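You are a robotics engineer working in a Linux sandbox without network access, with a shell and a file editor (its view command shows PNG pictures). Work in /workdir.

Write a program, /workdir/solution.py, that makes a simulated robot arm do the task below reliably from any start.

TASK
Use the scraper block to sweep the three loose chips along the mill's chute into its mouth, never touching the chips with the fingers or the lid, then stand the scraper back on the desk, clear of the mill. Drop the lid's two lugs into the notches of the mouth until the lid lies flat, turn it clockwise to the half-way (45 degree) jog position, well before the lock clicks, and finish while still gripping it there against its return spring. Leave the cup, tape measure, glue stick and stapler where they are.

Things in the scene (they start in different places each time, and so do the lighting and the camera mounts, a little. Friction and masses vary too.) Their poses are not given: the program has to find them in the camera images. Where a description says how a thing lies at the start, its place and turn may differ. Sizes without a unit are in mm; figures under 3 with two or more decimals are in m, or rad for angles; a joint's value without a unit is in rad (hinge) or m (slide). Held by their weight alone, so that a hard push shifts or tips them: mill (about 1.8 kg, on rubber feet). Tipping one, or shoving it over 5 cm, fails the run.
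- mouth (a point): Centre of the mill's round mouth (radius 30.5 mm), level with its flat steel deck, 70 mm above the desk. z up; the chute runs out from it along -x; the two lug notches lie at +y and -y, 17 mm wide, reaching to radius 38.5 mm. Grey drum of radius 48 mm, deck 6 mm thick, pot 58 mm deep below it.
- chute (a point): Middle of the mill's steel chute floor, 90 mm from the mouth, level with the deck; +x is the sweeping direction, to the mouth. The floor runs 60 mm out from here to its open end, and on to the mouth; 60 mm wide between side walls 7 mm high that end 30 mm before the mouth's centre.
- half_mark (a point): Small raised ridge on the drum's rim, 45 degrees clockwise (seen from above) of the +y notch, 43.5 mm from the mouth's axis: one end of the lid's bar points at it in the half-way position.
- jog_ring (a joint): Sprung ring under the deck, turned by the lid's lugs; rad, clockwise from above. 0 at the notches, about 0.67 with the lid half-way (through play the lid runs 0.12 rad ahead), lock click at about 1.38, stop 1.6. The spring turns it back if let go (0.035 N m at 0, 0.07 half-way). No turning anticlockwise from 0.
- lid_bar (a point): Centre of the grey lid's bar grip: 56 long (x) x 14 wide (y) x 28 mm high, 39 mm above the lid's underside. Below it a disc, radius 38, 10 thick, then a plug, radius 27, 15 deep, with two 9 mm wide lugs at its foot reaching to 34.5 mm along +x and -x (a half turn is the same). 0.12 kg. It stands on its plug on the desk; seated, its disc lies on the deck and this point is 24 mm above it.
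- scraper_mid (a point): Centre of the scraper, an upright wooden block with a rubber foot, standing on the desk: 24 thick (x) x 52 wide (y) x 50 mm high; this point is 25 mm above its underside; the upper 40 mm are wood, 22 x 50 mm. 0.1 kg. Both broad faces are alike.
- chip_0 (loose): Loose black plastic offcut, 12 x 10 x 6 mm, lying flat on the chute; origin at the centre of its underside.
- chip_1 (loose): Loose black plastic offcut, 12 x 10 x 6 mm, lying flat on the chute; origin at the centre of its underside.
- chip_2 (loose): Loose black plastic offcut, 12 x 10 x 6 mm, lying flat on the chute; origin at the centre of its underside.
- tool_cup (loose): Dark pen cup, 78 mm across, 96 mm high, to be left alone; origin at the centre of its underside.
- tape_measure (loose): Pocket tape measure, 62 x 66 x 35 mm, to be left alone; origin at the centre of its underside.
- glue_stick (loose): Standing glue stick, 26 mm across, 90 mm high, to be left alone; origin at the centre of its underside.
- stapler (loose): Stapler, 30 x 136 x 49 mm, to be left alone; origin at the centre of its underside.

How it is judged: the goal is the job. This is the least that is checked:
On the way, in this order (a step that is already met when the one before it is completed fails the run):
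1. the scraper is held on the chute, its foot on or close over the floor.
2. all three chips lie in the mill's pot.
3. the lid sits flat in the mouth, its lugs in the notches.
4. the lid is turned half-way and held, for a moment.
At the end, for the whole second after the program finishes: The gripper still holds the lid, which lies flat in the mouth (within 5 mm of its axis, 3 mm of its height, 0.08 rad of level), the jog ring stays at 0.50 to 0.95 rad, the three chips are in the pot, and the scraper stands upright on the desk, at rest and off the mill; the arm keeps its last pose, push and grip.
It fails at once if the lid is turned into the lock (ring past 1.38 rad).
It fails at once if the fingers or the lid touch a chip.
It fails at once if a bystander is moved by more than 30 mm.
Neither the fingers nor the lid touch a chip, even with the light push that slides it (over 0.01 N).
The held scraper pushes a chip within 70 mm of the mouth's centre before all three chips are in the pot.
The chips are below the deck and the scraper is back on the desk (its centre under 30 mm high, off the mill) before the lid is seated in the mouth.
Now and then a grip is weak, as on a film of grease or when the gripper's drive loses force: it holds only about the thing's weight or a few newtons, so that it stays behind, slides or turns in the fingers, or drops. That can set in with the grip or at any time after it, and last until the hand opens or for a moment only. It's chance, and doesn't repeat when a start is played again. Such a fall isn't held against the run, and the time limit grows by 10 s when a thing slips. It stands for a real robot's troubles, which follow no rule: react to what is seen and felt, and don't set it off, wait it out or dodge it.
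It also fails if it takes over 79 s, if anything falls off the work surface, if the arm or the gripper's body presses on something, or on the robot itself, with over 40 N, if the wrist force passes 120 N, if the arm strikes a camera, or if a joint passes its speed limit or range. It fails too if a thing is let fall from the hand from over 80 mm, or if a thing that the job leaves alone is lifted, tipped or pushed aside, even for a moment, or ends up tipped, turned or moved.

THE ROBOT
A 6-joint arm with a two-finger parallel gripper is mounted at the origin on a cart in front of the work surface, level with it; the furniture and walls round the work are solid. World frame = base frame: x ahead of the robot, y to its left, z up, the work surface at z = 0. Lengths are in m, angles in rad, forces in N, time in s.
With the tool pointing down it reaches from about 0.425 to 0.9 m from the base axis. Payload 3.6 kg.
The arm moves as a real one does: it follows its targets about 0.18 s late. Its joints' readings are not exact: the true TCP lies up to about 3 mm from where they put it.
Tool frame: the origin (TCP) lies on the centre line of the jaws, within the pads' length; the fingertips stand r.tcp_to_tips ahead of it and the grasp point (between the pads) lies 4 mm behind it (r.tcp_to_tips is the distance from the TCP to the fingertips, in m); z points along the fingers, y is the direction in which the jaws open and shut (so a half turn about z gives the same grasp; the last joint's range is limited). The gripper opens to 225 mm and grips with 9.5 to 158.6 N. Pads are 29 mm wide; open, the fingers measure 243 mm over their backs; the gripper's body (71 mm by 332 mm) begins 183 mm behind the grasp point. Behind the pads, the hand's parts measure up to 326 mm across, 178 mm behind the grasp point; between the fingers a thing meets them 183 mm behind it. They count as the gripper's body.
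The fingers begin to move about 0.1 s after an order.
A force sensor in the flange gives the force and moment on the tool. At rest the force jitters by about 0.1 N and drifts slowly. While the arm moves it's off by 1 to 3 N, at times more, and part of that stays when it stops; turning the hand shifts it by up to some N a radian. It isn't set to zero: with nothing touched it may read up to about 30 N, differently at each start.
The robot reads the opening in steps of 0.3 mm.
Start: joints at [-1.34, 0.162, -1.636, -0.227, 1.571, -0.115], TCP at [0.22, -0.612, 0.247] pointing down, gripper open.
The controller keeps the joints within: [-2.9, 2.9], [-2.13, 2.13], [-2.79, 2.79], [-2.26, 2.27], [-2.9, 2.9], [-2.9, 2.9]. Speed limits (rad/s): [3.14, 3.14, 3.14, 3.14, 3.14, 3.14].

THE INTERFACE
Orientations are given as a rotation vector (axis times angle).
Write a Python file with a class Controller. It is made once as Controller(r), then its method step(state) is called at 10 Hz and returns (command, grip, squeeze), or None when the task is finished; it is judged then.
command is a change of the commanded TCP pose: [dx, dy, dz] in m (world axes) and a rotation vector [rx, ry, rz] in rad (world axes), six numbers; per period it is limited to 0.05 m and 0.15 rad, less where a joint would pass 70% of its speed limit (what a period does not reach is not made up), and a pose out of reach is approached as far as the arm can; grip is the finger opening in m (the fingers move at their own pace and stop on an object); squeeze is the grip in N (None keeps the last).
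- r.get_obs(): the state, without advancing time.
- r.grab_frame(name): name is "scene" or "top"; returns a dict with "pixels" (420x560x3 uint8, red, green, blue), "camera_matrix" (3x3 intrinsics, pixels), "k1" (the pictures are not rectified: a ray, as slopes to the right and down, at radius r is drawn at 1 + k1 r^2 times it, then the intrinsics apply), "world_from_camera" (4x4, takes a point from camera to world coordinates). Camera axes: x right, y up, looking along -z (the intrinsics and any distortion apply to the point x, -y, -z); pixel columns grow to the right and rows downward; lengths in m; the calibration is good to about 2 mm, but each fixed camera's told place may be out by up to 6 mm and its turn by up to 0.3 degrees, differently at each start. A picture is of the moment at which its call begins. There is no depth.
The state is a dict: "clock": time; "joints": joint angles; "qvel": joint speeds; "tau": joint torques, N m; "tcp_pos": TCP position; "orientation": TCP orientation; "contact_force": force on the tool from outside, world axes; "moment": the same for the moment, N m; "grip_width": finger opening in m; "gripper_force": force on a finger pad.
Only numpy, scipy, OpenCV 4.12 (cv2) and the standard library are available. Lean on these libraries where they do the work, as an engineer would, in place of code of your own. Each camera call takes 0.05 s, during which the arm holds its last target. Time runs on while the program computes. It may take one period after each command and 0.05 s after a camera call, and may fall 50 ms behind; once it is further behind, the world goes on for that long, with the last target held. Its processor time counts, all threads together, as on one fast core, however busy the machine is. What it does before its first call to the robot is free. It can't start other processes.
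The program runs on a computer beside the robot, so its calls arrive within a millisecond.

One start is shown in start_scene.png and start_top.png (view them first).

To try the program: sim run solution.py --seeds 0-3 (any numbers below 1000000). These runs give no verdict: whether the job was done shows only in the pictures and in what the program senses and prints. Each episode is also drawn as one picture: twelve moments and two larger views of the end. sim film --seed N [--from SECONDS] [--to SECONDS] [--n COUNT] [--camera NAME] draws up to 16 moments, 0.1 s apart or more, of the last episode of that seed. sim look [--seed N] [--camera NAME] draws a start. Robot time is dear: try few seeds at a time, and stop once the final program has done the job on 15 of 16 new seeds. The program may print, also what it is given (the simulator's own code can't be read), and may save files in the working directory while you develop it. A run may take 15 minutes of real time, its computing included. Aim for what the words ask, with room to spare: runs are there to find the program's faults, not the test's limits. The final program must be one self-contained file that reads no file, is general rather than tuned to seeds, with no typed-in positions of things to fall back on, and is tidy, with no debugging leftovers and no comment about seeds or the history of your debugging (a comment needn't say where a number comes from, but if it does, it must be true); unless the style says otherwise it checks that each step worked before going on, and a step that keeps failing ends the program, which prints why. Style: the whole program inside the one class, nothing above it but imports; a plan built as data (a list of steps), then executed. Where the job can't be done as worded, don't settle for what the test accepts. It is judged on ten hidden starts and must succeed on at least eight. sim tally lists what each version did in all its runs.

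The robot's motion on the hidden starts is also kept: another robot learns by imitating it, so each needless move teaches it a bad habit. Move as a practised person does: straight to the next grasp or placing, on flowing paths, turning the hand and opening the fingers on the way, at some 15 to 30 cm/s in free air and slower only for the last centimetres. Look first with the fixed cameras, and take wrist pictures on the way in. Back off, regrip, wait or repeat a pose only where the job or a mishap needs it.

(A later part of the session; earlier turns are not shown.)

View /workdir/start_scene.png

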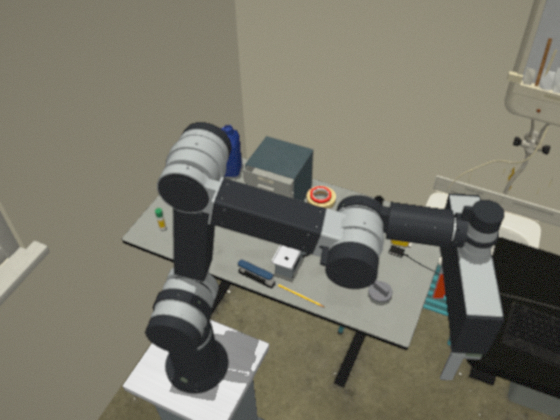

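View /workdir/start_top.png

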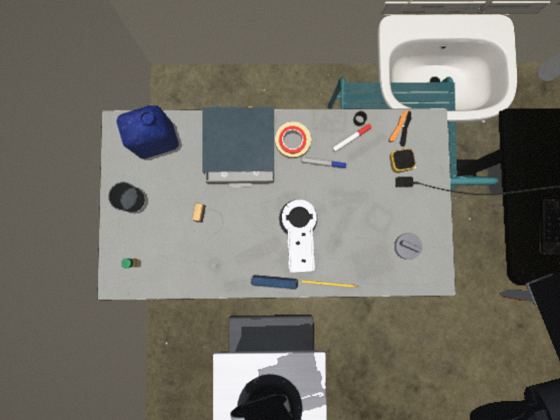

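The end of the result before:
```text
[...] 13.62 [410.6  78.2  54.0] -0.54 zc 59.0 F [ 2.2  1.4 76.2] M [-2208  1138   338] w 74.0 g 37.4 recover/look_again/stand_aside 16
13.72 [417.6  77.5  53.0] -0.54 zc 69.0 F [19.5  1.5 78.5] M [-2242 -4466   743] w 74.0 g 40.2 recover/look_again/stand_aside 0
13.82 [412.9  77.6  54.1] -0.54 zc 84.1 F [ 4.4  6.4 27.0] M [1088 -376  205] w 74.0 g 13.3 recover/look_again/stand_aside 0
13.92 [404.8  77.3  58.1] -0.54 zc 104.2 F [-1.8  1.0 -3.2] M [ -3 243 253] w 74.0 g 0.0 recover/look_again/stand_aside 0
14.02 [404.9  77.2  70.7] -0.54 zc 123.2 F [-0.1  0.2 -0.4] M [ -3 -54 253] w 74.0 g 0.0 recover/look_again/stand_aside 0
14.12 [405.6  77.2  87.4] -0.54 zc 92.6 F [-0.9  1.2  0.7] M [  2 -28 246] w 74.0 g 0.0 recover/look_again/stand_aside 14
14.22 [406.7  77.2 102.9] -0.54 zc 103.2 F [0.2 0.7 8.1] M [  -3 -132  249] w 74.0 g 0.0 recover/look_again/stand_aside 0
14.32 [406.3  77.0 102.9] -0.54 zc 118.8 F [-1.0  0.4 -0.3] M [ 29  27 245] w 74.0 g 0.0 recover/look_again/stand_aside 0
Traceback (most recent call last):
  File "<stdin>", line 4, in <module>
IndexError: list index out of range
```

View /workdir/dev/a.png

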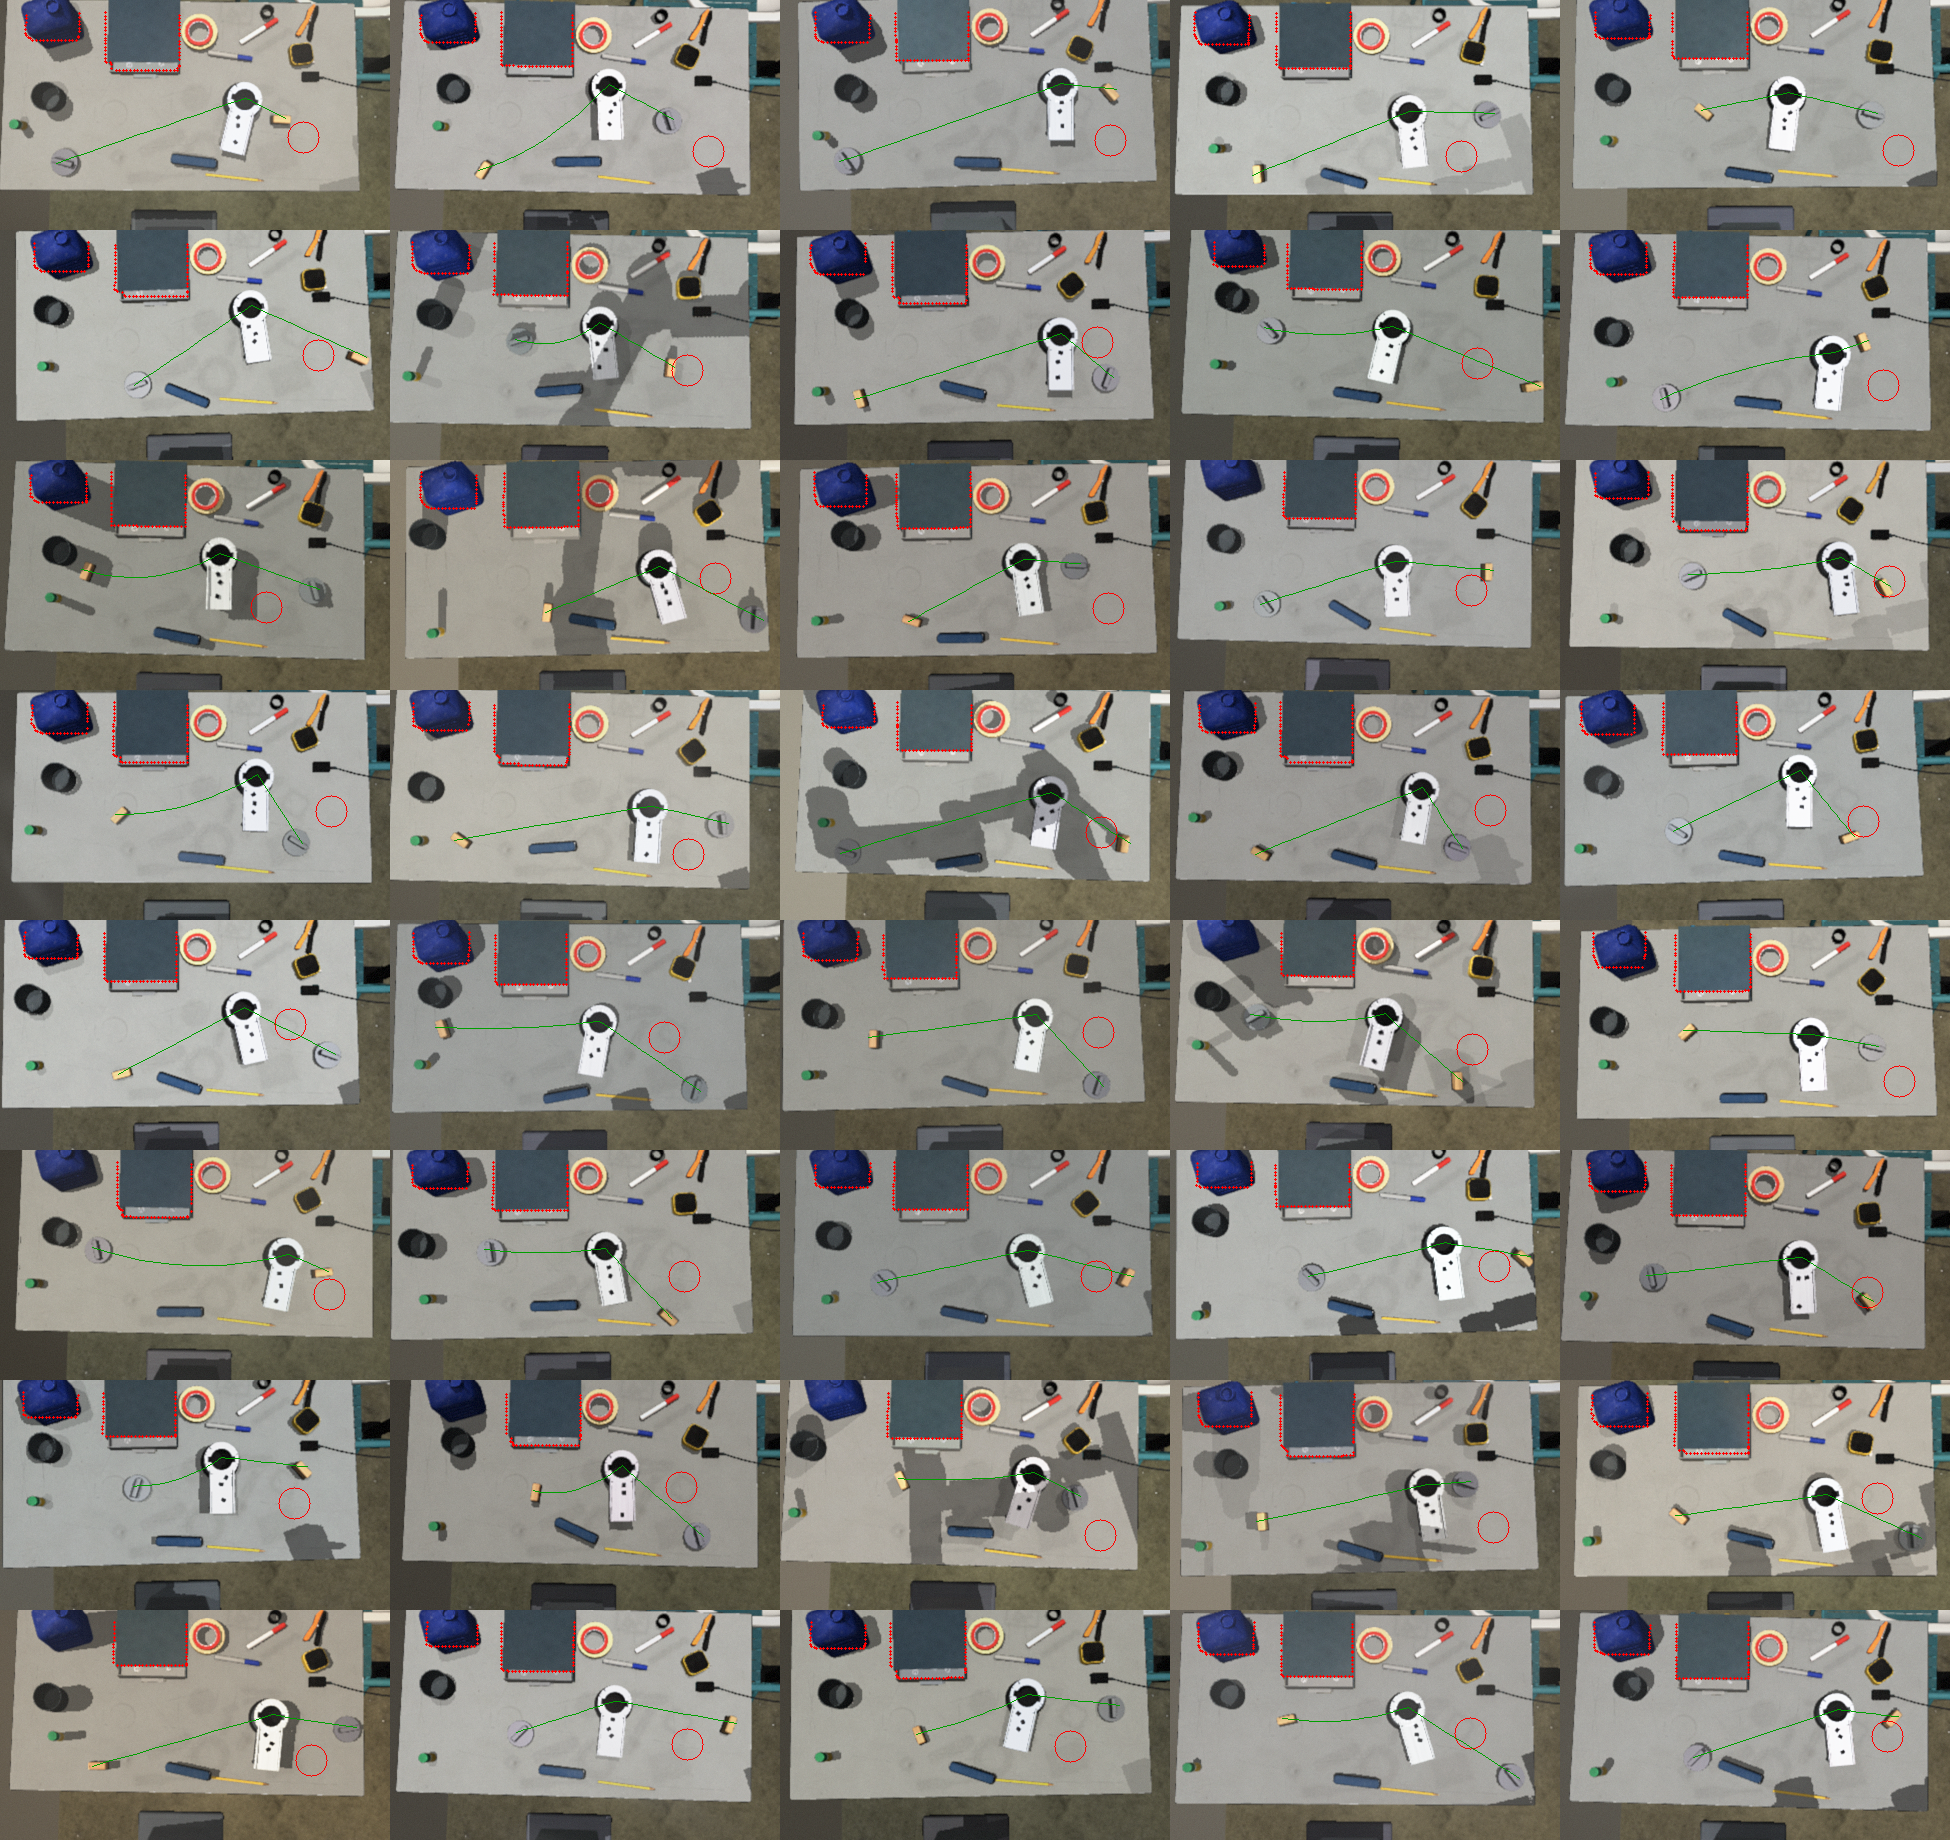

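```bash
cd /workdir && wc solution.py && sed -n 1,420p solution.py
```

```bash
cd /workdir && sed -n 421,1000p solution.py
```

```text
  845  5299 45779 solution.py
from collections import Counter, deque

import cv2
import numpy as np
from scipy.optimize import least_squares
from scipy.spatial.transform import Rotation


class Controller:
    """Sweeps the chips into the mill, then seats the lid and holds it at the jog position.

    A thing's pose is (x, y, yaw). The hand's is (x, y, z, yaw): it points down, with its jaws across
    its yaw. The top camera's mounting error is estimated from pictures of the hand taken on the way.
    """

    # The plan: (step, its arguments). A step checks its own result and raises a Mishap if it is wrong.
    PLAN = [
        ("survey", ("scraper", "lid")),
        ("reach", ("scraper",)),
        ("grip", ("scraper",)),
        ("sweep", ()),
        ("set_down", ()),
        ("check_chute", ()),
        ("release", ()),
        ("reach", ("lid",)),
        ("check_ready", ()),
        ("grip", ("lid",)),
        ("seat", ()),
        ("jog", ()),
    ]
    TRIES = 4

    # The things (m): width between the jaws, and height of the TCP over the underside when held.
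    WIDTH = {"scraper": 0.022, "lid": 0.014, "fallen scraper": 0.050}
    HOLD = {"scraper": 0.028, "lid": 0.037, "fallen scraper": 0.019}
    # The scraper is held lightly (N), so that it gives before it can drag the mill; the lid must not tilt.
    SQUEEZE = {"scraper": 12.0, "lid": 35.0, "fallen scraper": 25.0}
    DECK, WALL, PLUG = 0.070, 0.007, 0.015
    CHUTE_END = -0.150
    JOG = np.pi / 4

    # The robot (m): half sizes of the light top of the gripper's body and its height over the TCP,
    # and the heights of the force sensor and of the wrist's axis over the TCP.
    PLATE = (0.0339, 0.1588, 0.328)
    SENSOR, WRIST = 0.355, 0.38

    # Motion (s, m/s, rad/s), and the held thing's height when carried and over the chute's floor (m).
    PERIOD = 0.1
    FAST, LIFT, NEAR, FEEL, CREEP = 0.28, 0.2, 0.1, 0.025, 0.004
    TURN_RATE = 1.2
    CARRY = 0.105
    SKIM = 0.0013

    class Mishap(Exception):
        """A step did not work."""

    def __init__(self, r):
        cv2.setNumThreads(1)
        self.r = r
        self.state = r.get_obs()
        self.sent = self.hand()                 # the target given to the arm so far
        self.lead = self.sent.copy()            # the point that the target follows
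        self.trail = deque([self.lead] * 4, maxlen=4)
        self.lean = self.sent_lean = 0.0        # the hand's tilt about the jaws' axis
        self.trim = np.zeros(4)                 # correction for the joints' friction
        self.opening = self.state["grip_width"]
        self.recent = deque([self.wrench()] * 5, maxlen=5)
        self.free_run = 0                       # periods for which the hand has been under way
        self.error = np.zeros(7)                # camera's shift and turn, and the hand's yaw error
        self.sightings = []
        self.seen = {}                          # thing: (x, y, z, yaw) with the camera's told pose
        self.home = {}                          # thing: where it stood on the desk
        self.thing = None                       # the thing being handled
        self.held = self.weak = self.lifted = self.seated = self.fallen = False
        self.program = self.execute()

    def step(self, state):
        self.recent.append(self.wrench())
        moving = np.linalg.norm(state["tcp_pos"] - self.state["tcp_pos"]) > 0.002
        self.free_run = self.free_run + 1 if moving else 0
        self.state = state
        return next(self.program, None)

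    def execute(self):
        """Run the plan; after a mishap, look again and go on from the step that the scene calls for."""
        failures, index, upset = Counter(), 0, False
        while index < len(self.PLAN):
            name, arguments = ("recover", ()) if upset else self.PLAN[index]
            try:
                following = yield from getattr(self, name)(*arguments)
                index, upset = self.PLAN.index(following) if following else index + 1, False
            except self.Mishap as mishap:
                failures[name, arguments] += 1
                print(f"{self.state['clock']:.1f} s, {name}: {mishap}")
                if failures[name, arguments] == self.TRIES:
                    print(f"Stopped: {name} failed {self.TRIES} times.")
                    return
                upset = name != "survey"
        print("Done: the lid is held at the jog position.")

    # ---------------------------------------------------------------- steps

    def survey(self, *things):
        """Find the mill, its chips and the named things."""
        frame = self.look()
        self.camera = frame["world_from_camera"][:3, 3]
        self.find_mill(frame)
        self.chips, self.unchecked = self.find_chips(frame)
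        if "scraper" in things:
            self.find_scraper(frame)
        if "lid" in things:
            self.find_lid(frame)
        if self.floor("scraper"):       # it may hide chips ahead of it
            self.chips = np.vstack([self.chips, self.in_mill(self.seen["scraper"]) + [0.02, 0]])
        if self.thing is None:
            self.frame, self.bulky = frame, self.find_bulky(frame)
            self.home = {thing: self.seen[thing] for thing in things}
            if not len(self.chips):
                raise self.Mishap("no chips can be seen on the chute")
        yield from ()

    def reach(self, thing):
        """Bring the open fingers round the thing."""
        self.thing, self.last_felt = thing, self.seen[thing]
        pose = self.located(self.seen[thing])
        yaw = self.hand_yaw(pose[2] + (np.pi / 2 if thing == "scraper" else 0), pose)
        z = self.floor(thing) + self.HOLD[thing]
        self.opening = self.WIDTH[thing] + 0.028
        yield from self.travel((*pose[:2], max(self.CARRY + 0.01, z + 0.045), yaw))
        self.calibrate(self.r.grab_frame("top"))
        pose = self.located(self.seen[thing])
        yield from self.follow([((*pose[:2], z + 0.025, yaw), self.LIFT), ((*pose[:2], z, yaw), self.NEAR)])
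        yield from self.arrive(0.004)

    def grip(self, thing):
        yield from self.close()
        self.held, self.lifted, self.grasp = True, False, self.hand()
        self.hang = self.grasp[2] - self.floor(thing)       # the TCP's height over the thing's underside

    def sweep(self):
        """Lower the scraper into the chute behind the last chip and skim the floor up to the mouth."""
        if not len(self.chips):
            return
        mill = self.located(self.seen["mill"])
        yaw = self.hand_yaw(mill[2] + np.pi / 2, mill)
        x, y = min(self.chips[:, 0].min() - 0.023, -0.06), 0.0
        yield from self.travel(self.over_mill(x, y, self.CARRY - self.DECK, yaw))
        self.unchecked[:] = True
        for _ in range(3):
            touch = yield from self.lower(self.over_mill(x, y, self.WALL + 0.005, yaw), self.over_mill(x, y, 0.0035, yaw))
            if touch is None:
                break
            side, height = touch[1], touch[2] - self.DECK
            if height < 0.005 or abs(side) < 0.012:         # on the floor already: it has slid down in the fingers
                self.hang += height
                break
            y -= np.sign(side) * 0.003                      # on a wall
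            yield from self.back_off(self.over_mill(x, y, height + 0.008, yaw))
        else:
            raise self.Mishap("the scraper does not go down between the chute's walls")
        yield from self.skim(self.over_mill(-0.024, y, self.SKIM, yaw), mill[2])
        if self.weak:
            yield from self.regrip()
        else:
            self.calibrate(self.r.grab_frame("top"))

    def set_down(self):
        """Stand the held thing where it stood at first."""
        home = self.located(self.home[self.thing])
        yaw = self.hand_yaw(home[2] + (np.pi / 2 if self.thing == "scraper" else 0), home)
        down = self.holding_at((*home[:2], -0.0005), yaw)
        if np.linalg.norm(down[:2] - self.lead[:2]) > 0.01:
            yield from self.travel(down + [0, 0, self.CARRY, 0])
        yield from self.lower(down + [0, 0, 0.005, 0], down, 0.16)
        self.seen[self.thing], self.grasp = self.home[self.thing], self.hand()

    def check_chute(self):
        """Sweep again if a chip shows; what the arm hides now is checked before the lid is gripped."""
        self.inspect(self.look())
        if len(self.chips):
            raise self.Mishap("a chip is still on the mill")
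        yield from ()

    def release(self):
        self.held, self.weak, self.opening = False, False, self.WIDTH[self.thing] + 0.022
        for _ in range(10):
            yield from self.tick()
            if self.state["grip_width"] > self.WIDTH[self.thing] + 0.005:
                return
        raise self.Mishap("the fingers do not open")

    def check_ready(self):
        """The lid may go on once the whole chute is seen clear and the scraper is seen standing."""
        frame = self.look()
        self.inspect(frame)
        scraper = self.around(self.home["scraper"], 0.03)
        aside = self.unchecked.mean() > 0.02 or self.covered(frame, scraper, self.hand()).any()
        if aside:
            yield from self.stand_aside(scraper)
            frame = self.look()
            self.inspect(frame)
        if len(self.chips):
            raise self.Mishap("a chip is still on the mill")
        self.thing = "scraper"
        self.find_scraper(frame, near=self.home["scraper"])
        if self.fallen:
            raise self.Mishap("the scraper has fallen over")
        self.thing = "lid"
        if aside:
            yield from self.reach("lid")

    def seat(self):
        """Lower the lid into the mouth; if it lands on the deck, shift it away from the touch."""
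        mill = self.located(self.seen["mill"])
        yaw, shift = self.hand_yaw(mill[2] + np.pi / 2, mill), np.zeros(2)
        yield from self.travel(self.over_mill(0, 0, self.CARRY - self.DECK, yaw))
        for _ in range(3):
            touch = yield from self.lower(self.over_mill(*shift, 0.006, yaw), self.over_mill(*shift, 0.0005 - self.PLUG, yaw), press=0.007)
            if touch is None:
                raise self.Mishap("the lid met nothing where the mill should be")
            proud = touch[2] - (self.DECK - self.PLUG)
            if proud < 0.0022:
                self.seated, self.notch = True, self.lead
                if self.weak:
                    yield from self.regrip()
                return
            if abs(proud - self.PLUG) > 0.005:
                break
            shift -= 0.003 * touch[:2] / np.linalg.norm(touch[:2])
            yield from self.back_off(self.over_mill(*shift, 0.008, yaw))
        raise self.Mishap(f"the lid stops {proud * 1000:.0f} mm above its seat")

    def jog(self):
        """Turn the lid clockwise to the half-way mark and hold it there."""
        goal, give = self.notch - [0, 0, 0, self.JOG], np.zeros(4)
        for pose in self.waypoints([(goal, self.FEEL)], turn_rate=0.8) + [goal] * 7:
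            # Give way to sideways forces, and keep a light push on the deck.
            force = (self.wrench() - self.unloaded)[:3]
            give[:3] += 4e-5 * (force - np.clip(force, [-5, -5, 4], [5, 5, 10]))
            give = np.clip(give, -0.002, 0.002)
            self.lead = pose + give
            yield from self.tick()
        if self.pads_slack() or self.state["grip_width"] > self.WIDTH["lid"] + 0.002:
            raise self.Mishap("the fingers do not hold the lid firmly")
        if abs(self.hand()[3] - goal[3]) > 0.05 or abs(self.hand()[2] - goal[2]) > 0.003:
            raise self.Mishap("the lid is not at the half-way mark")

    # ---------------------------------------------------------------- recovery

    def recover(self):
        """Take a fresh grip, after another look if the thing may have moved; names the step to go on from."""
        if self.seated or (self.held and not self.lifted):
            yield from self.follow([(self.notch if self.seated else self.grasp, self.NEAR)])
            yield from self.arrive(0.003)
            if self.seated:
                yield from self.regrip()
                return ("jog", ())
            yield from self.release()
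            return ("grip", (self.thing,))
        if self.held:
            yield from self.set_down()
            yield from self.release()
        yield from self.look_again()
        if self.fallen:
            yield from self.stand_up()
            yield from self.look_again()
        if self.fallen:
            raise self.Mishap("the scraper is still lying down")
        return ("reach", ("scraper" if len(self.chips) or not self.at_home("scraper") else "lid",))

    def look_again(self):
        """Stand aside from where the thing was last felt and find it; failing that, clear more of the view."""
        self.opening = max(self.state["grip_width"], self.WIDTH[self.thing] + 0.022)
        if self.lean:
            yield from self.tilt(self.CARRY, 0.0)
        self.thing = "lid" if self.thing == "lid" else "scraper"
        yield from self.stand_aside(self.around(self.last_felt, 0.09))
        try:
            yield from self.survey(self.thing)
        except self.Mishap:
            yield from self.stand_aside(self.around(self.last_felt, 0.25))
            yield from self.survey(self.thing)

    def stand_up(self):
        """Lay the fallen scraper on clear desk, take it again with the hand leaning, and lean the other way."""
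        pose, spot = self.located(self.seen["scraper"]), self.clear_spot()
        self.thing, self.last_felt = "fallen scraper", pose
        self.opening, z = self.WIDTH[self.thing] + 0.024, self.HOLD[self.thing]
        yaw = self.hand_yaw(pose[2], pose)
        lean = np.pi / 4 * np.sign(np.cos(yaw - pose[2]))
        yield from self.travel((*pose[:2], self.CARRY + z, yaw))
        yield from self.go_down(self.floor("scraper") + z)
        yield from self.close()
        yield from self.travel((*spot, self.CARRY + z, self.hand_yaw(np.arctan2(spot[1], spot[0]) + np.pi / 2, spot)))
        self.last_felt = spot
        yield from self.go_down(z)
        yield from self.release()
        yield from self.tilt(0.045, lean)
        yield from self.go_down(z + 0.001)
        yield from self.close()
        yield from self.tilt(0.06, -lean)
        yield from self.go_down(0.0305)
        yield from self.release()

    def clear_spot(self):
        """The emptiest place on the desk where the hand, leaning sideways, stays clear of bulky things."""
        points, pixels = self.workspace(self.frame, 0.02)
        blue, grey = (cv2.blur(self.sample(self.frame[name], pixels), (3, 3)) for name in ("blue", "grey"))
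        x, y = points[..., 0], points[..., 1]
        desk = (np.abs(blue) < 0.025) & (np.abs(grey / self.desk_grey - 0.8) < 0.45)
        desk |= np.hypot(x - self.home["scraper"][0], y - self.home["scraper"][1]) < 0.04
        radius = np.hypot(x, y)
        allowed = (radius > 0.43) & (radius < 0.65)
        for bulky_x, bulky_y in self.bulky:
            ahead, beside = (bulky_x * x + bulky_y * y) / radius - radius, (bulky_y * x - bulky_x * y) / radius
            allowed &= (ahead > 0.23) | (np.abs(beside) > 0.3)
        room = cv2.distanceTransform(desk.astype(np.uint8), cv2.DIST_L2, 5) * allowed
        return points.reshape(-1, 3)[room.argmax(), :2]

    # ---------------------------------------------------------------- where things are

    def located(self, seen):
        """A pose in the robot's frame: where a thing was seen, corrected for the camera's error."""
        origin = self.camera + self.error[:3]
        ray = Rotation.from_rotvec(self.error[3:6]).apply(seen[:3] - self.camera)
        return np.r_[(origin + ray * (seen[2] - origin[2]) / ray[2])[:2], seen[3] + self.error[5]]

    def floor(self, thing):
        """Height of what the thing stands on."""
        return self.DECK if self.seen[thing][2] > self.DECK else 0.0

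    def at_home(self, thing):
        return np.linalg.norm(self.seen[thing][:3] - self.home[thing][:3]) < 0.02

    def holding_at(self, point, yaw):
        """Hand pose that puts the middle of the held thing's underside at a point."""
        along_pads = (self.located(self.seen[self.thing])[:2] - self.grasp[:2]) @ [np.cos(self.grasp[3]), np.sin(self.grasp[3])]
        return np.r_[point, yaw] - [along_pads * np.cos(yaw), along_pads * np.sin(yaw), -self.hang, 0]

    def over_mill(self, x, y, height, yaw):
        """The same for a point in the mill's frame, its height counted from the deck."""
        return self.holding_at(self.place(self.located(self.seen["mill"]), (x, y, self.DECK + height)), yaw)

    def hand_yaw(self, yaw, point):
        """Of the hand's yaws that give the same grasp, the nearest that the last joint allows at a point."""
        yaw, middle = self.nearest(yaw, self.lead[3]), np.arctan2(point[1], point[0]) - 0.15
        return yaw if abs(yaw - middle) < 2.65 else self.nearest(yaw, middle)

    def around(self, centre, radius):
        return self.arc(radius, 0.04, np.arange(0, 2 * np.pi, 0.5))[:, :3] + [centre[0], centre[1], 0]

    # ---------------------------------------------------------------- motion

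    def hand(self):
        """The hand's measured pose."""
        axis = Rotation.from_rotvec(self.state["orientation"]).apply([1, 0, 0])
        rough = self.state["joints"][0] - self.state["joints"][5]
        return np.r_[self.state["tcp_pos"], self.nearest(np.arctan2(axis[1], axis[0]), rough)]

    def wrench(self):
        return np.r_[self.state["contact_force"], self.state["moment"]]

    def felt(self):
        """The change of the wrench against the last half second."""
        return self.wrench() - np.median(self.recent, axis=0)

    def tick(self):
        """One period. The target is a running mean of the lead point, which rounds corners and eases speed."""
        self.trail.append(self.lead)
        change = np.mean(self.trail, axis=0) + self.trim - self.sent
        change /= max(1.0, np.linalg.norm(change[:3]) / 0.032, abs(change[3]) / 0.14)      # within what the arm accepts
        old, new = Rotation.from_euler("yz", [(self.sent_lean, self.sent[3]), (self.lean, self.sent[3] + change[3])])
        self.sent, self.sent_lean, self.trim = self.sent + change, self.lean, 0.9 * self.trim
        yield np.r_[change[:3], (new * old.inv()).as_rotvec()], self.opening, self.SQUEEZE[self.thing] + 20 * self.weak
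        if self.held:
            self.watch_grip()

    def guarded_tick(self):
        """One period in free air: a sudden force against the motion is a collision."""
        before, under_way = self.sent[:3], self.free_run >= 4
        yield from self.tick()
        motion = self.sent[:3] - before
        if under_way and self.felt()[:3] @ motion < -12.0 * (np.linalg.norm(motion) + 1e-6):
            self.halt(self.hand())
            raise self.Mishap("the hand met something on its way")

    def pads_slack(self):
        return self.state["gripper_force"] < 0.55 * self.SQUEEZE[self.thing]

    def watch_grip(self):
        """Notice a lost or weak grip; one that is weak before the thing has left its place is taken anew."""
        if self.state["grip_width"] < self.WIDTH[self.thing] - 0.004:
            self.held = self.weak = False
            raise self.Mishap(f"the {self.thing} slipped out of the fingers")
        if self.state["gripper_force"] > 0.5:
            self.last_felt = self.hand()
        self.lifted |= self.hand()[2] > self.grasp[2] + 0.012
        if not self.weak and self.pads_slack():
            self.weak = True
            if not self.lifted:
                self.halt(self.grasp)
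                raise self.Mishap(f"the grip on the {self.thing} is weak")

    def close(self):
        """Close the fingers on the thing; the hand stands still meanwhile, so its picture is taken too."""
        self.opening = 0.0
        yield from self.tick()
        if not self.lean:
            self.calibrate(self.r.grab_frame("top"))
        for _ in range(6):
            yield from self.tick()
            if self.state["gripper_force"] > 0.8 * self.SQUEEZE[self.thing]:
                break
        if abs(self.state["grip_width"] - self.WIDTH[self.thing]) > 0.002:
            raise self.Mishap(f"the fingers closed to {self.state['grip_width'] * 1000:.0f} mm on the {self.thing}")

    def regrip(self):
        yield from self.release()
        yield from self.close()
        self.held = True
```

```text

    def halt(self, pose):
        """Drop the rest of the move and make this pose the target."""
        self.lead = pose
        self.trail.extend([self.lead] * self.trail.maxlen)
        self.trim[:], self.free_run = 0, 0

    def waypoints(self, legs, turn_rate=TURN_RATE):
        """The lead point's poses, period by period, along legs of (pose, speed)."""
        poses = np.array([self.lead] + [pose for pose, _ in legs], float)
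        steps = np.diff(poses, axis=0)
        spans = np.maximum(np.linalg.norm(steps[:, :3], axis=1) / [speed for _, speed in legs], np.abs(steps[:, 3]) / turn_rate)
        times = np.r_[0, np.cumsum(spans + 1e-9)]
        ticks = np.linspace(0, times[-1], max(1, round(times[-1] / self.PERIOD)) + 1)[1:]
        return list(np.column_stack([np.interp(ticks, times, column) for column in poses.T]))

    def follow(self, legs):
        for self.lead in self.waypoints(legs):
            yield from self.guarded_tick()

    def arrive(self, tolerance):
        for _ in range(20):
            if np.linalg.norm((self.hand() - self.lead) * [1, 1, 1, 0.05]) < tolerance:
                return
            yield from self.guarded_tick()
        raise self.Mishap("the hand does not get to its place")

    def route(self, start, goal):
        """Points of the straightest level curve that keeps off the robot's base and off bulky things."""
        u = np.linspace(0, 1, 13)[:, None]
        line = start + u * (goal - start)
        outward = line[6] / np.linalg.norm(line[6])
        options = []
        for bow in np.arange(-0.08, 0.161, 0.01):
            curve = line + 4 * u * (1 - u) * bow * outward
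            room = np.linalg.norm(curve[:, None] - self.bulky, axis=2).min(1, initial=1)
            reach = np.linalg.norm(curve, axis=1)
            lack = max(min(0.095, room[0], room[-1]) - room.min(), min(0.42, reach[0], reach[-1]) - reach.min())
            options.append((max(lack, 0.003), abs(bow), curve))
        return min(options, key=lambda option: option[:2])[2]

    def travel(self, goal):
        """Rise to the goal's height if below it, and cross to it, turning on the way.

        From the mill it rises further, so that a thing left behind there is not dragged over.
        """
        rise = 0.065 if self.held and self.lead[2] - self.hang < self.DECK + 0.02 else 0
        start = np.r_[self.lead[:2], max(self.lead[2] + rise, goal[2]), self.lead[3]]
        poses = np.linspace(start, goal, 13)
        poses[:, :2] = self.route(start[:2], np.array(goal[:2]))
        yield from self.follow([(start, self.LIFT)] + [(pose, self.FAST) for pose in poses[1:]])

    def go_down(self, z):
        goal = np.r_[self.lead[:2], z, self.lead[3]]
        yield from self.follow([(goal + [0, 0, 0.015, 0], self.NEAR), (goal, 2 * self.FEEL)])
        yield from self.arrive(0.002)

    def tilt(self, z, lean):
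        """Rise to a height, then tilt the hand about the TCP."""
        yield from self.follow([((*self.lead[:2], z, self.lead[3]), self.NEAR)])
        yield from self.arrive(0.01)
        start, periods = self.lean, 4 + round(abs(lean - self.lean) / 0.08)
        for u in np.linspace(0, 1, periods)[1:]:
            self.lean = start * (1 - u * u * (3 - 2 * u)) + lean * u * u * (3 - 2 * u)
            yield from self.tick()

    def lower(self, near, lowest, speed=NEAR, press=0.0):
        """Go down, slowly from near to lowest and creeping on by press, unless the held thing touches first.

        Gives None, or the touch: its place across the thing in the mill's axes, and the underside's height.
        """
        end = lowest - [0, 0, press, 0]
        for self.lead in self.waypoints([(near, speed), (lowest, self.FEEL), (end, self.CREEP)]) + [end] * 8:
            yield from self.tick()
            self.unloaded = np.median(self.recent, axis=0)
            slow = self.hand()[2] < near[2]
            if self.felt()[2] > (4.0 if slow else 8.0):
                break
            if self.hand()[2] < end[2] + 0.0015:
                return None
        else:
            return None
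        self.halt(np.r_[lowest[:2], self.hand()[2] + 0.0005, lowest[3]])
        yield from self.tick()
        force, moment = np.split(self.wrench() - self.unloaded, 2)
        moment = moment - np.cross([0, 0, -self.SENSOR - self.hang], force)
        across = self.place((0, 0, -self.seen["mill"][3]), np.cross([0, 0, 1], moment)) / max(force[2], 4.0)
        return np.r_[across[:2], self.hand()[2] - self.hang]

    def back_off(self, goal):
        """Lift clear of a touch, then shift to the goal."""
        self.halt(np.r_[self.lead[:2], goal[2], self.lead[3]])
        yield from self.arrive(0.005)
        yield from self.follow([(goal, self.FEEL)])
        yield from self.arrive(0.002)

    def skim(self, goal, heading):
        """Move straight to the goal just over the floor: a rubber foot pressed on it would drag the mill."""
        along = np.array([np.cos(heading), np.sin(heading), 0])
        self.halt(np.r_[self.lead[:2], goal[2], self.lead[3]])
        dragged = 0.0
        for period in range(50):
            if self.wrench()[2] - self.unloaded[2] > 6:     # on the floor: stop, and lift until it is free
                relief = min(max(self.trim[2], 0.002) + 0.0015, 0.007)
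                goal[2] = max(goal[2], min(self.hand()[2] + self.SKIM, goal[2] + 0.002))
                self.halt(np.r_[self.hand()[:2], goal[2:]])
                self.trim[2] = relief
            else:
                self.lead = self.waypoints([(goal, 0.09)])[0]
                if period < 5:      # the elbow sticks as it reverses and the hand dips, so the target starts high
                    self.trim[2] = (0.0035, 0.0035, 0.0035, 0.0015, 0)[period]
            before = self.hand()[:3]
            yield from self.tick()
            force, gap = (self.wrench() - self.unloaded)[:3], goal[:3] - self.hand()[:3]
            self.trim[:3] += 0.2 * (gap - (gap @ along) * along)
            dragged += (force @ along < -7) * (self.hand()[:3] - before) @ along
            if dragged > 0.018:
                break
            if gap @ along < 0.004:
                return
        raise self.Mishap("the scraper catches in the chute")

    def stand_aside(self, points):
        """Go to the nearest place from which the arm hides neither these points nor the mill."""
        mill = self.seen["mill"][[0, 1, 3]]
        points = np.vstack([points, self.place(mill, self.mill_outline()[::4, :3])])
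        places = [np.array([0.47 * np.cos(a), 0.47 * np.sin(a), 0.15, self.nearest(a + np.pi / 2, a + np.sign(self.lead[3] - a))])
                  for a in np.arange(-1.3, 0.81, 0.1)]
        yield from self.travel(min(places, key=lambda place: (
            self.covered(self.frame, points, place).sum(), np.linalg.norm(place[:2] - self.lead[:2]))))
        yield from self.arrive(0.015)

    # ---------------------------------------------------------------- geometry

    @staticmethod
    def place(pose, points):
        """World coordinates of points given in the frame pose = (x, y, yaw)."""
        c, s = np.cos(pose[2]), np.sin(pose[2])
        return np.asarray(points, float) @ [[c, s, 0], [-s, c, 0], [0, 0, 1]] + [pose[0], pose[1], 0]

    @staticmethod
    def nearest(yaw, wanted):
        """The yaw, give or take half turns, that is nearest to the wanted one."""
        return wanted + (yaw - wanted + np.pi / 2) % np.pi - np.pi / 2

    @staticmethod
    def arc(radius, z, angles):
        """Outline samples (point, outward normal) on a level circle."""
        normals = np.c_[np.cos(angles), np.sin(angles), np.zeros(len(angles))]
        return np.c_[radius * normals + [0, 0, z], normals]

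    @staticmethod
    def line(a, b, normal, count):
        """Outline samples (point, outward normal) on a straight edge."""
        return np.c_[np.linspace(a, b, count), np.tile(normal, (count, 1))]

    def rectangle(self, a, b, z, counts):
        """Outline samples on a level rectangle with half sizes a and b, short of its corners."""
        return np.vstack([edge for s in (1, -1) for edge in (
            self.line((s * a, 0.005 - b, z), (s * a, b - 0.005, z), (s, 0, 0), counts[0]),
            self.line((0.005 - a, s * b, z), (a - 0.005, s * b, z), (0, s, 0), counts[1]))])

    # ---------------------------------------------------------------- pictures

    @staticmethod
    def project(frame, points, error=None):
        """Pixels of world points; error is the camera's shift and turn from its told pose."""
        turn, origin = frame["world_from_camera"][:3, :3], frame["world_from_camera"][:3, 3]
        if error is not None:
            turn, origin = cv2.Rodrigues(error[3:6])[0] @ turn, origin + error[:3]
        local = (points - origin) @ turn
        ray = local[..., :2] * [1, -1] / -local[..., 2:]
        ray = ray * (1 + frame["k1"] * (ray ** 2).sum(-1, keepdims=True))
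        return ray * np.diag(frame["camera_matrix"])[:2] + frame["camera_matrix"][:2, 2]

    @staticmethod
    def sample(image, pixels):
        return cv2.remap(image, pixels.astype(np.float32), None, cv2.INTER_CUBIC, borderMode=cv2.BORDER_REPLICATE)

    def plan_view(self, frame, pose, xs, ys, z):
        """World points and pixels of a level grid in the frame of pose."""
        points = self.place(pose, np.stack(np.meshgrid(xs, ys, [z], indexing="ij"), -1)[:, :, 0])
        return points, self.project(frame, points)

    def workspace(self, frame, z, near=None):
        """A plan view, with 3 mm cells, of the desk within reach or of the part near a point."""
        if near is not None:
            cells = np.arange(-0.09, 0.09, 0.003)
            return self.plan_view(frame, (near[0], near[1], 0), cells, cells, z)
        return self.plan_view(frame, (0, 0, 0), np.arange(0.25, 0.76, 0.003), np.arange(-0.57, 0.52, 0.003), z)

    @staticmethod
    def ring_mean(view, inner, outer):
        """Mean of a workspace view over a ring round every cell."""
        cells = int(outer / 0.003)
        radius = np.hypot(*np.mgrid[-cells:cells + 1, -cells:cells + 1]) * 0.003
        kernel = ((radius >= inner) & (radius <= outer)).astype(np.float32)
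        return cv2.filter2D(view.astype(np.float32), -1, kernel / kernel.sum())

    def look(self):
        """A top picture with its grey level and its tints against the desk, which shadows hardly change."""
        frame = self.r.grab_frame("top")
        rgb = frame["pixels"].astype(np.float32)
        log = cv2.log(cv2.GaussianBlur(rgb, (0, 0), 0.7) + 5)
        frame["grey"] = rgb @ np.float32([1 / 3] * 3)
        if self.thing is None:
            _, desk = self.plan_view(frame, (0, 0, 0), np.arange(0.35, 0.65, 0.01), np.arange(-0.4, 0.4, 0.01), 0)
            self.desk_tint = np.median(self.sample(log - log[..., 1:2], desk), axis=(0, 1))
            self.desk_grey = np.percentile(self.sample(frame["grey"], desk), 70)
        frame["blue"] = (log - self.desk_tint) @ np.float32([-0.3, -0.7, 1])
        frame["wood"] = rgb @ (np.exp(-self.desk_tint) * np.float32([1, 0, -1]))
        return frame

    def covered(self, frame, points, hand, by_body=True):
        """Which of the points the arm may hide when the hand has this pose."""
        swing = np.arctan2(hand[1], hand[0]) - np.arcsin(0.075 / np.hypot(*hand[:2]))
        wrist = hand[:3] + [0, 0, self.WRIST]
        knuckle = wrist - 0.24 * np.array([np.cos(swing), np.sin(swing), 0])
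        mask = np.zeros(frame["pixels"].shape[:2], np.uint8)
        links = ((wrist - [0, 0, 0.05], wrist + [0, 0, 0.08], 0.045), (wrist, knuckle, 0.053), (knuckle, (0, 0, 0.7), 0.08))
        for a, b, radius in links:
            ends = self.project(frame, np.array([a, b]), self.error).round().astype(int).tolist()
            cv2.line(mask, *ends, 1, round(2 * radius * frame["camera_matrix"][0, 0] / (self.camera[2] - a[2])))
        for a, b, low, high in ((0.042, 0.172, 0.175, 0.335), (0.03, 0.035, -0.03, 0.175)) if by_body else ():
            box = [(i * a, j * b, hand[2] + k) for i in (1, -1) for j in (1, -1) for k in (low, high)]
            corners = self.project(frame, self.place(hand[[0, 1, 3]], box), self.error)
            cv2.fillConvexPoly(mask, cv2.convexHull(corners.round().astype(np.int32)), 1)
        return self.sample(mask, self.project(frame, points).reshape(-1, points.shape[-2], 2)).reshape(points.shape[:-1]) > 0

    def find_edges(self, frame, image, points, normals, reach, least, error=None):
        """Where the image falls most steeply along each normal: pixels, image normals, and which were found."""
        at = self.project(frame, points, error)
        out = self.project(frame, points + 0.001 * normals, error) - at
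        out /= np.linalg.norm(out, axis=1, keepdims=True)
        offsets = np.arange(-reach - 0.5, reach + 0.55, 0.1)
        profile = self.sample(image, at[:, None] + offsets[:, None] * out[:, None])
        fall = profile[:, :-10] - profile[:, 10:]
        best = fall.argmax(1)
        found = (fall.max(1) > least) & (best > 0) & (best < fall.shape[1] - 1)
        return at + offsets[best + 5, None] * out, out, found

    def fit_outline(self, frame, image, outline, pose, least):
        """Fit the pose of an outline to the image's edges; also gives the share of samples that agree."""
        pose = np.array(pose, float)
        for reach in (2.5, 1.5, 1.0):
            edge, out, found = self.find_edges(frame, image, self.place(pose, outline[:, :3]),
                                               self.place((0, 0, pose[2]), outline[:, 3:]), reach, least)

            def misfit(p, start=pose):
                gap = ((self.project(frame, self.place(p, outline[:, :3])) - edge) * out).sum(1)
                return np.r_[gap[found], p - start]

            fit = least_squares(misfit, pose, loss="soft_l1", f_scale=0.3, x_scale=[1e-3, 1e-3, 0.03], max_nfev=8)
            pose = fit.x
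        return pose, np.sum(np.abs(fit.fun[:-3]) < 0.6) / len(outline)

    def calibrate(self, frame):
        """Find the edges of the gripper's light top in a picture, and refit the camera's error to all so far."""
        grey = frame["pixels"] @ np.float32([1 / 3] * 3)
        outline = self.rectangle(*self.PLATE[:2], -self.PLATE[2], (28, 12))
        tcp, turn = self.state["tcp_pos"], Rotation.from_rotvec(self.state["orientation"])
        points, normals = tcp + turn.apply(outline[:, :3]), turn.apply(outline[:, 3:])
        swing = np.cross([0, 0, 1], points - tcp)
        at = self.project(frame, points, self.error)
        visible = ~self.covered(frame, points, self.hand(), False) & np.all((at > 8) & (at < np.array(grey.shape[::-1]) - 8), axis=1)
        spread = np.array([0.0035] * 3 + [0.003] * 3 + [0.01])
        error = self.error
        for reach in (3, 1.5) if self.sightings else (9, 4, 1.5):
            edge, out, found = self.find_edges(frame, grey, points + error[6] * swing, normals, reach, 15, error)
            sighting = np.c_[points, swing, edge, out][found & visible]
            rows = np.vstack(self.sightings + [sighting])

            def misfit(e):
                gap = ((self.project(frame, rows[:, :3] + e[6] * rows[:, 3:6], e) - rows[:, 6:8]) * rows[:, 8:]).sum(1)
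                return np.r_[0.5 * np.sign(gap) * np.sqrt(np.log1p((gap / 0.5) ** 2)), e / spread]

            error = least_squares(misfit, error, x_scale=spread, max_nfev=6).x
        if len(sighting) >= 15:
            self.sightings.append(sighting)
            self.error = error

    # ---------------------------------------------------------------- finding the things

    def mill_outline(self):
        """The deck's and chute's edges as they show: the bright steel bleeds 1.5 mm into the dark."""
        z, angles = self.DECK, np.linspace(0.42, np.pi - 0.42, 22) - np.pi / 2
        parts = [self.arc(0.029, z, np.r_[angles, angles + np.pi]) * [1, 1, 1, -1, -1, 1],
                 self.arc(0.048, z, np.linspace(-2.2, 2.2, 24)),
                 self.line((self.CHUTE_END, -0.024, z), (self.CHUTE_END, 0.024, z), (-1, 0, 0), 8)]
        for s in (1, -1):
            parts += [self.line((-0.145, s * 0.0342, z + self.WALL), (-0.05, s * 0.0342, z + self.WALL), (0, s, 0), 20),
                      self.line((-0.004, s * 0.037, z), (0.004, s * 0.037, z), (0, -s, 0), 3)]
        return np.vstack(parts)

    def spot_mill(self, frame):
        """The mill is a dark mouth in a light ring, with a light, bluish chute running out from it."""
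        points, pixels = self.workspace(frame, self.DECK)
        grey, blue = self.sample(frame["grey"], pixels), self.sample(frame["blue"], pixels)
        level = np.log(np.maximum(grey, 30))
        steel = (blue > -0.02) & (blue < 0.2) & (grey > 0.5 * self.desk_grey)
        score = self.ring_mean(steel, 0.034, 0.045) ** 3 * (self.ring_mean(level, 0.034, 0.045) - self.ring_mean(level, 0, 0.028))
        fits = []
        for _ in range(3):
            x, y, _ = points.reshape(-1, 3)[score.argmax()]
            score[np.hypot(points[..., 0] - x, points[..., 1] - y) < 0.05] = 0
            yaws = np.arange(-np.pi, np.pi, 0.025)
            strip = np.array([(a, b, self.DECK) for a in np.arange(-0.145, -0.05, 0.006) for b in (-0.026, 0.026, -0.041, 0.041)])
            strips = self.project(frame, np.array([self.place((x, y, yaw), strip) for yaw in yaws]))
            cue = np.clip(self.sample(frame["blue"], strips), -0.02, 0.05) / 0.05
            cue += np.log(np.maximum(self.sample(frame["grey"], strips), 0.6 * self.desk_grey))
            yaw = yaws[(cue @ np.tile([1, 1, -1, -1], len(strip) // 4)).argmax()]
            fits.append(self.fit_outline(frame, frame["grey"], self.mill_outline(), (x, y, yaw), 8))
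            if fits[-1][1] > 0.7:
                break
        return max(fits, key=lambda fit: fit[1])

    def find_mill(self, frame):
        share = 0
        if "mill" in self.seen:
            pose, share = self.fit_outline(frame, frame["grey"], self.mill_outline(), self.seen["mill"][[0, 1, 3]], 8)
        if share < 0.65:
            pose, share = max([self.spot_mill(frame)] + ([(pose, share)] if share else []), key=lambda fit: fit[1])
        if share < 0.5:
            raise self.Mishap("the mill cannot be found")
        self.seen["mill"] = np.insert(pose, 2, self.DECK)

    def find_chips(self, frame):
        """Points of the chute and deck, in the mill's frame, with a small black thing on them; and which are hidden."""
        xs, ys = np.arange(-0.152, 0.046, 0.001), np.arange(-0.045, 0.0451, 0.001)
        points, pixels = self.plan_view(frame, self.seen["mill"][[0, 1, 3]], xs, ys, self.DECK + 0.003)
        grey, hidden = self.sample(frame["grey"], pixels), self.covered(frame, points, self.hand())
        x, y = np.meshgrid(xs, ys, indexing="ij")
        radius = np.hypot(x, y)
        steel = ((x < 0) & (x > -0.148) & (np.abs(y) < 0.029)) | (radius < 0.044)
        steel &= (radius > 0.0335) & ~((np.abs(x) < 0.0115) & (np.abs(y) < 0.0415))
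        if self.thing is None:
            self.black = np.median(grey[radius < 0.025])
        black = self.black
        dark = steel & ~hidden & (grey - black < 0.4 * (cv2.morphologyEx(grey, cv2.MORPH_CLOSE, np.ones((19, 19), np.uint8)) - black))
        dark &= grey < black + 0.45 * self.desk_grey
        dark = cv2.morphologyEx(dark.astype(np.uint8), cv2.MORPH_OPEN, np.ones((5, 5), np.uint8)) > 0
        return np.c_[x[dark], y[dark]], hidden[steel]

    def inspect(self, frame):
        """Update the camera's error, the mill's pose if it is in plain view, and what is known of the chips."""
        self.calibrate(frame)
        if not self.covered(frame, self.place(self.seen["mill"][[0, 1, 3]], self.mill_outline()[:, :3]), self.hand()).any():
            self.find_mill(frame)
        self.chips, hidden = self.find_chips(frame)
        self.unchecked &= hidden

    def find_block(self, frame, half, z, near):
        """Best match (pose, score) for a wood-coloured rectangle with these half sizes at this height."""
        points, pixels = self.workspace(frame, z, near)
        wood = np.maximum(self.sample(frame["wood"], pixels), 0)
        tinted = cv2.blur(self.sample(frame["blue"], pixels), (5, 5)) < -0.12
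        x, y = np.mgrid[-13:14, -13:14] * 0.003
        best, start = 0, (*points[0, 0, :2], 0)
        for yaw in np.arange(0, np.pi, np.pi / 18):
            u, v = x * np.cos(yaw) + y * np.sin(yaw), y * np.cos(yaw) - x * np.sin(yaw)
            shape = np.clip(0.5 + np.minimum(half[0] - np.abs(u), half[1] - np.abs(v)) / 0.005, 0, 1)
            match = np.pad(cv2.matchTemplate(wood, shape.astype(np.float32), cv2.TM_CCOEFF_NORMED), 13) * tinted
            if match.max() > best:
                best, start = match.max(), (*points.reshape(-1, 3)[match.argmax(), :2], yaw)
        # A well-lit side face merges with the top, and the edge that shows is then the lower one.
        top = self.rectangle(*half, z, (14, 6))
        facing = self.place((0, 0, start[2]), top[:, 3:])[:, :2] @ (self.camera[:2] - start[:2]) > 0
        silhouette = top - np.outer(facing, [0, 0, min(z, 0.04), 0, 0, 0])
        pose, _ = max((self.fit_outline(frame, frame["wood"], outline, start, 5) for outline in (top, silhouette)),
                      key=lambda fit: fit[1])
        return pose, best

    def in_mill(self, seen):
        """Where a thing that was seen lies in the mill's frame."""
        return self.place((0, 0, -self.seen["mill"][3]), seen[:3] - self.seen["mill"][:3])[:2]

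    def find_scraper(self, frame, near=None):
        """The scraper stands on the desk; after a slip it may be on the mill, or lie on a broad face."""
        shapes = [((0.0115, 0.0255), 0.05)] + ([((0.020, 0.025), 0.023)] if self.thing else [])
        pose, score, half, z = max(((*self.find_block(frame, half, z, near), half, z) for half, z in shapes), key=lambda match: match[1])
        fallen = z < 0.05
        x, y = self.in_mill(self.camera + (np.r_[pose[:2], z] - self.camera) * (1 - self.DECK / (self.camera[2] - z)))
        if np.hypot(x, y) < 0.048 or (self.CHUTE_END < x < 0 and abs(y) < 0.035):
            z += self.DECK
            pose, score = self.find_block(frame, half, z, pose)
        if score < 0.85 or self.covered(frame, self.around(pose, 0.025), self.hand()).any():
            raise self.Mishap("the scraper cannot be found")
        if fallen:      # its yaw then points away from its black foot
            yaws = pose[2] + np.arange(4) * np.pi / 2
            feet = np.array([self.place((*pose[:2], yaw), np.linspace((-0.026, -0.018, z), (-0.026, 0.018, z), 9)) for yaw in yaws])
            pose[2] = yaws[self.sample(frame["grey"], self.project(frame, feet)).mean(1).argmin()]
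        self.seen["scraper"], self.fallen = np.insert(pose, 2, z), fallen

    def find_lid(self, frame):
        """The lid is a bluish grey disc on the desk; the long edges of its bar give its yaw."""
        points, pixels = self.workspace(frame, 0.025)
        grey, blue = self.sample(frame["grey"], pixels), self.sample(frame["blue"], pixels)
        mill = np.zeros(frame["grey"].shape, np.float32)
        for z in (0.02, self.DECK):
            for x, radius in ((0, 0.052), (-0.04, 0.037), (-0.08, 0.037), (-0.12, 0.037)):
                rim = self.place(self.seen["mill"][[0, 1, 3]], self.arc(radius, z, np.arange(0, 6.28, 0.3))[:, :3] + [x, 0, 0])
                cv2.fillConvexPoly(mill, self.project(frame, rim).round().astype(np.int32), 1)
        lid = (blue > 0.018) & (blue < 0.2) & (grey > 0.2 * self.desk_grey) & (self.sample(mill, pixels) < 0.5)
        lid &= ~self.covered(frame, points, self.hand())
        score = self.ring_mean(lid, 0, 0.036) - self.ring_mean(lid, 0.043, 0.052)
        score[self.ring_mean(grey / self.ring_mean(grey, 0.045, 0.06), 0, 0.036) < 0.55] = 0
        rim = self.arc(0.038, 0.022, np.linspace(0, 2 * np.pi, 72, endpoint=False))
        start = (*points.reshape(-1, 3)[score.argmax(), :2], 0)
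        pose, share = self.fit_outline(frame, np.clip(frame["blue"], -0.02, 0.2), rim, start, 0.006)
        yaws = np.arange(0, np.pi, 0.02)
        strip = self.plan_view(frame, (0, 0, 0), np.linspace(-0.024, 0.024, 17), np.arange(-0.011, 0.0111, 0.001), 0.053)[0]
        strips = self.project(frame, np.vstack([self.place((*pose[:2], yaw), strip) for yaw in yaws]))
        level = self.sample(np.log(frame["grey"] + 10), strips).reshape(len(yaws), len(strip), -1)
        slope = np.tanh((level[..., 2:] - level[..., :-2]) / 0.15).mean(1)
        bar = slope[:, 2:7].max(1) - slope[:, -7:-2].min(1)
        if score.max() < 0.6 or share < 0.5 or bar.max() < 0.5:
            raise self.Mishap("the lid cannot be seen standing on the desk")
        self.seen["lid"] = np.r_[pose[:2], 0.022, yaws[bar.argmax()]]

    def find_bulky(self, frame):
        """Points on the outlines of large things bluer than the desk, which may stand too high to pass over."""
        points, pixels = self.workspace(frame, 0.2)
        tinted = (cv2.blur(self.sample(frame["blue"], pixels), (5, 5)) > 0.03) & ~self.covered(frame, points, self.hand())
        solid = cv2.morphologyEx(tinted.astype(np.uint8), cv2.MORPH_OPEN, np.ones((39, 39), np.uint8))
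        return points[cv2.morphologyEx(solid, cv2.MORPH_GRADIENT, np.ones((2, 2), np.uint8)) > 0][::3, :2]
```

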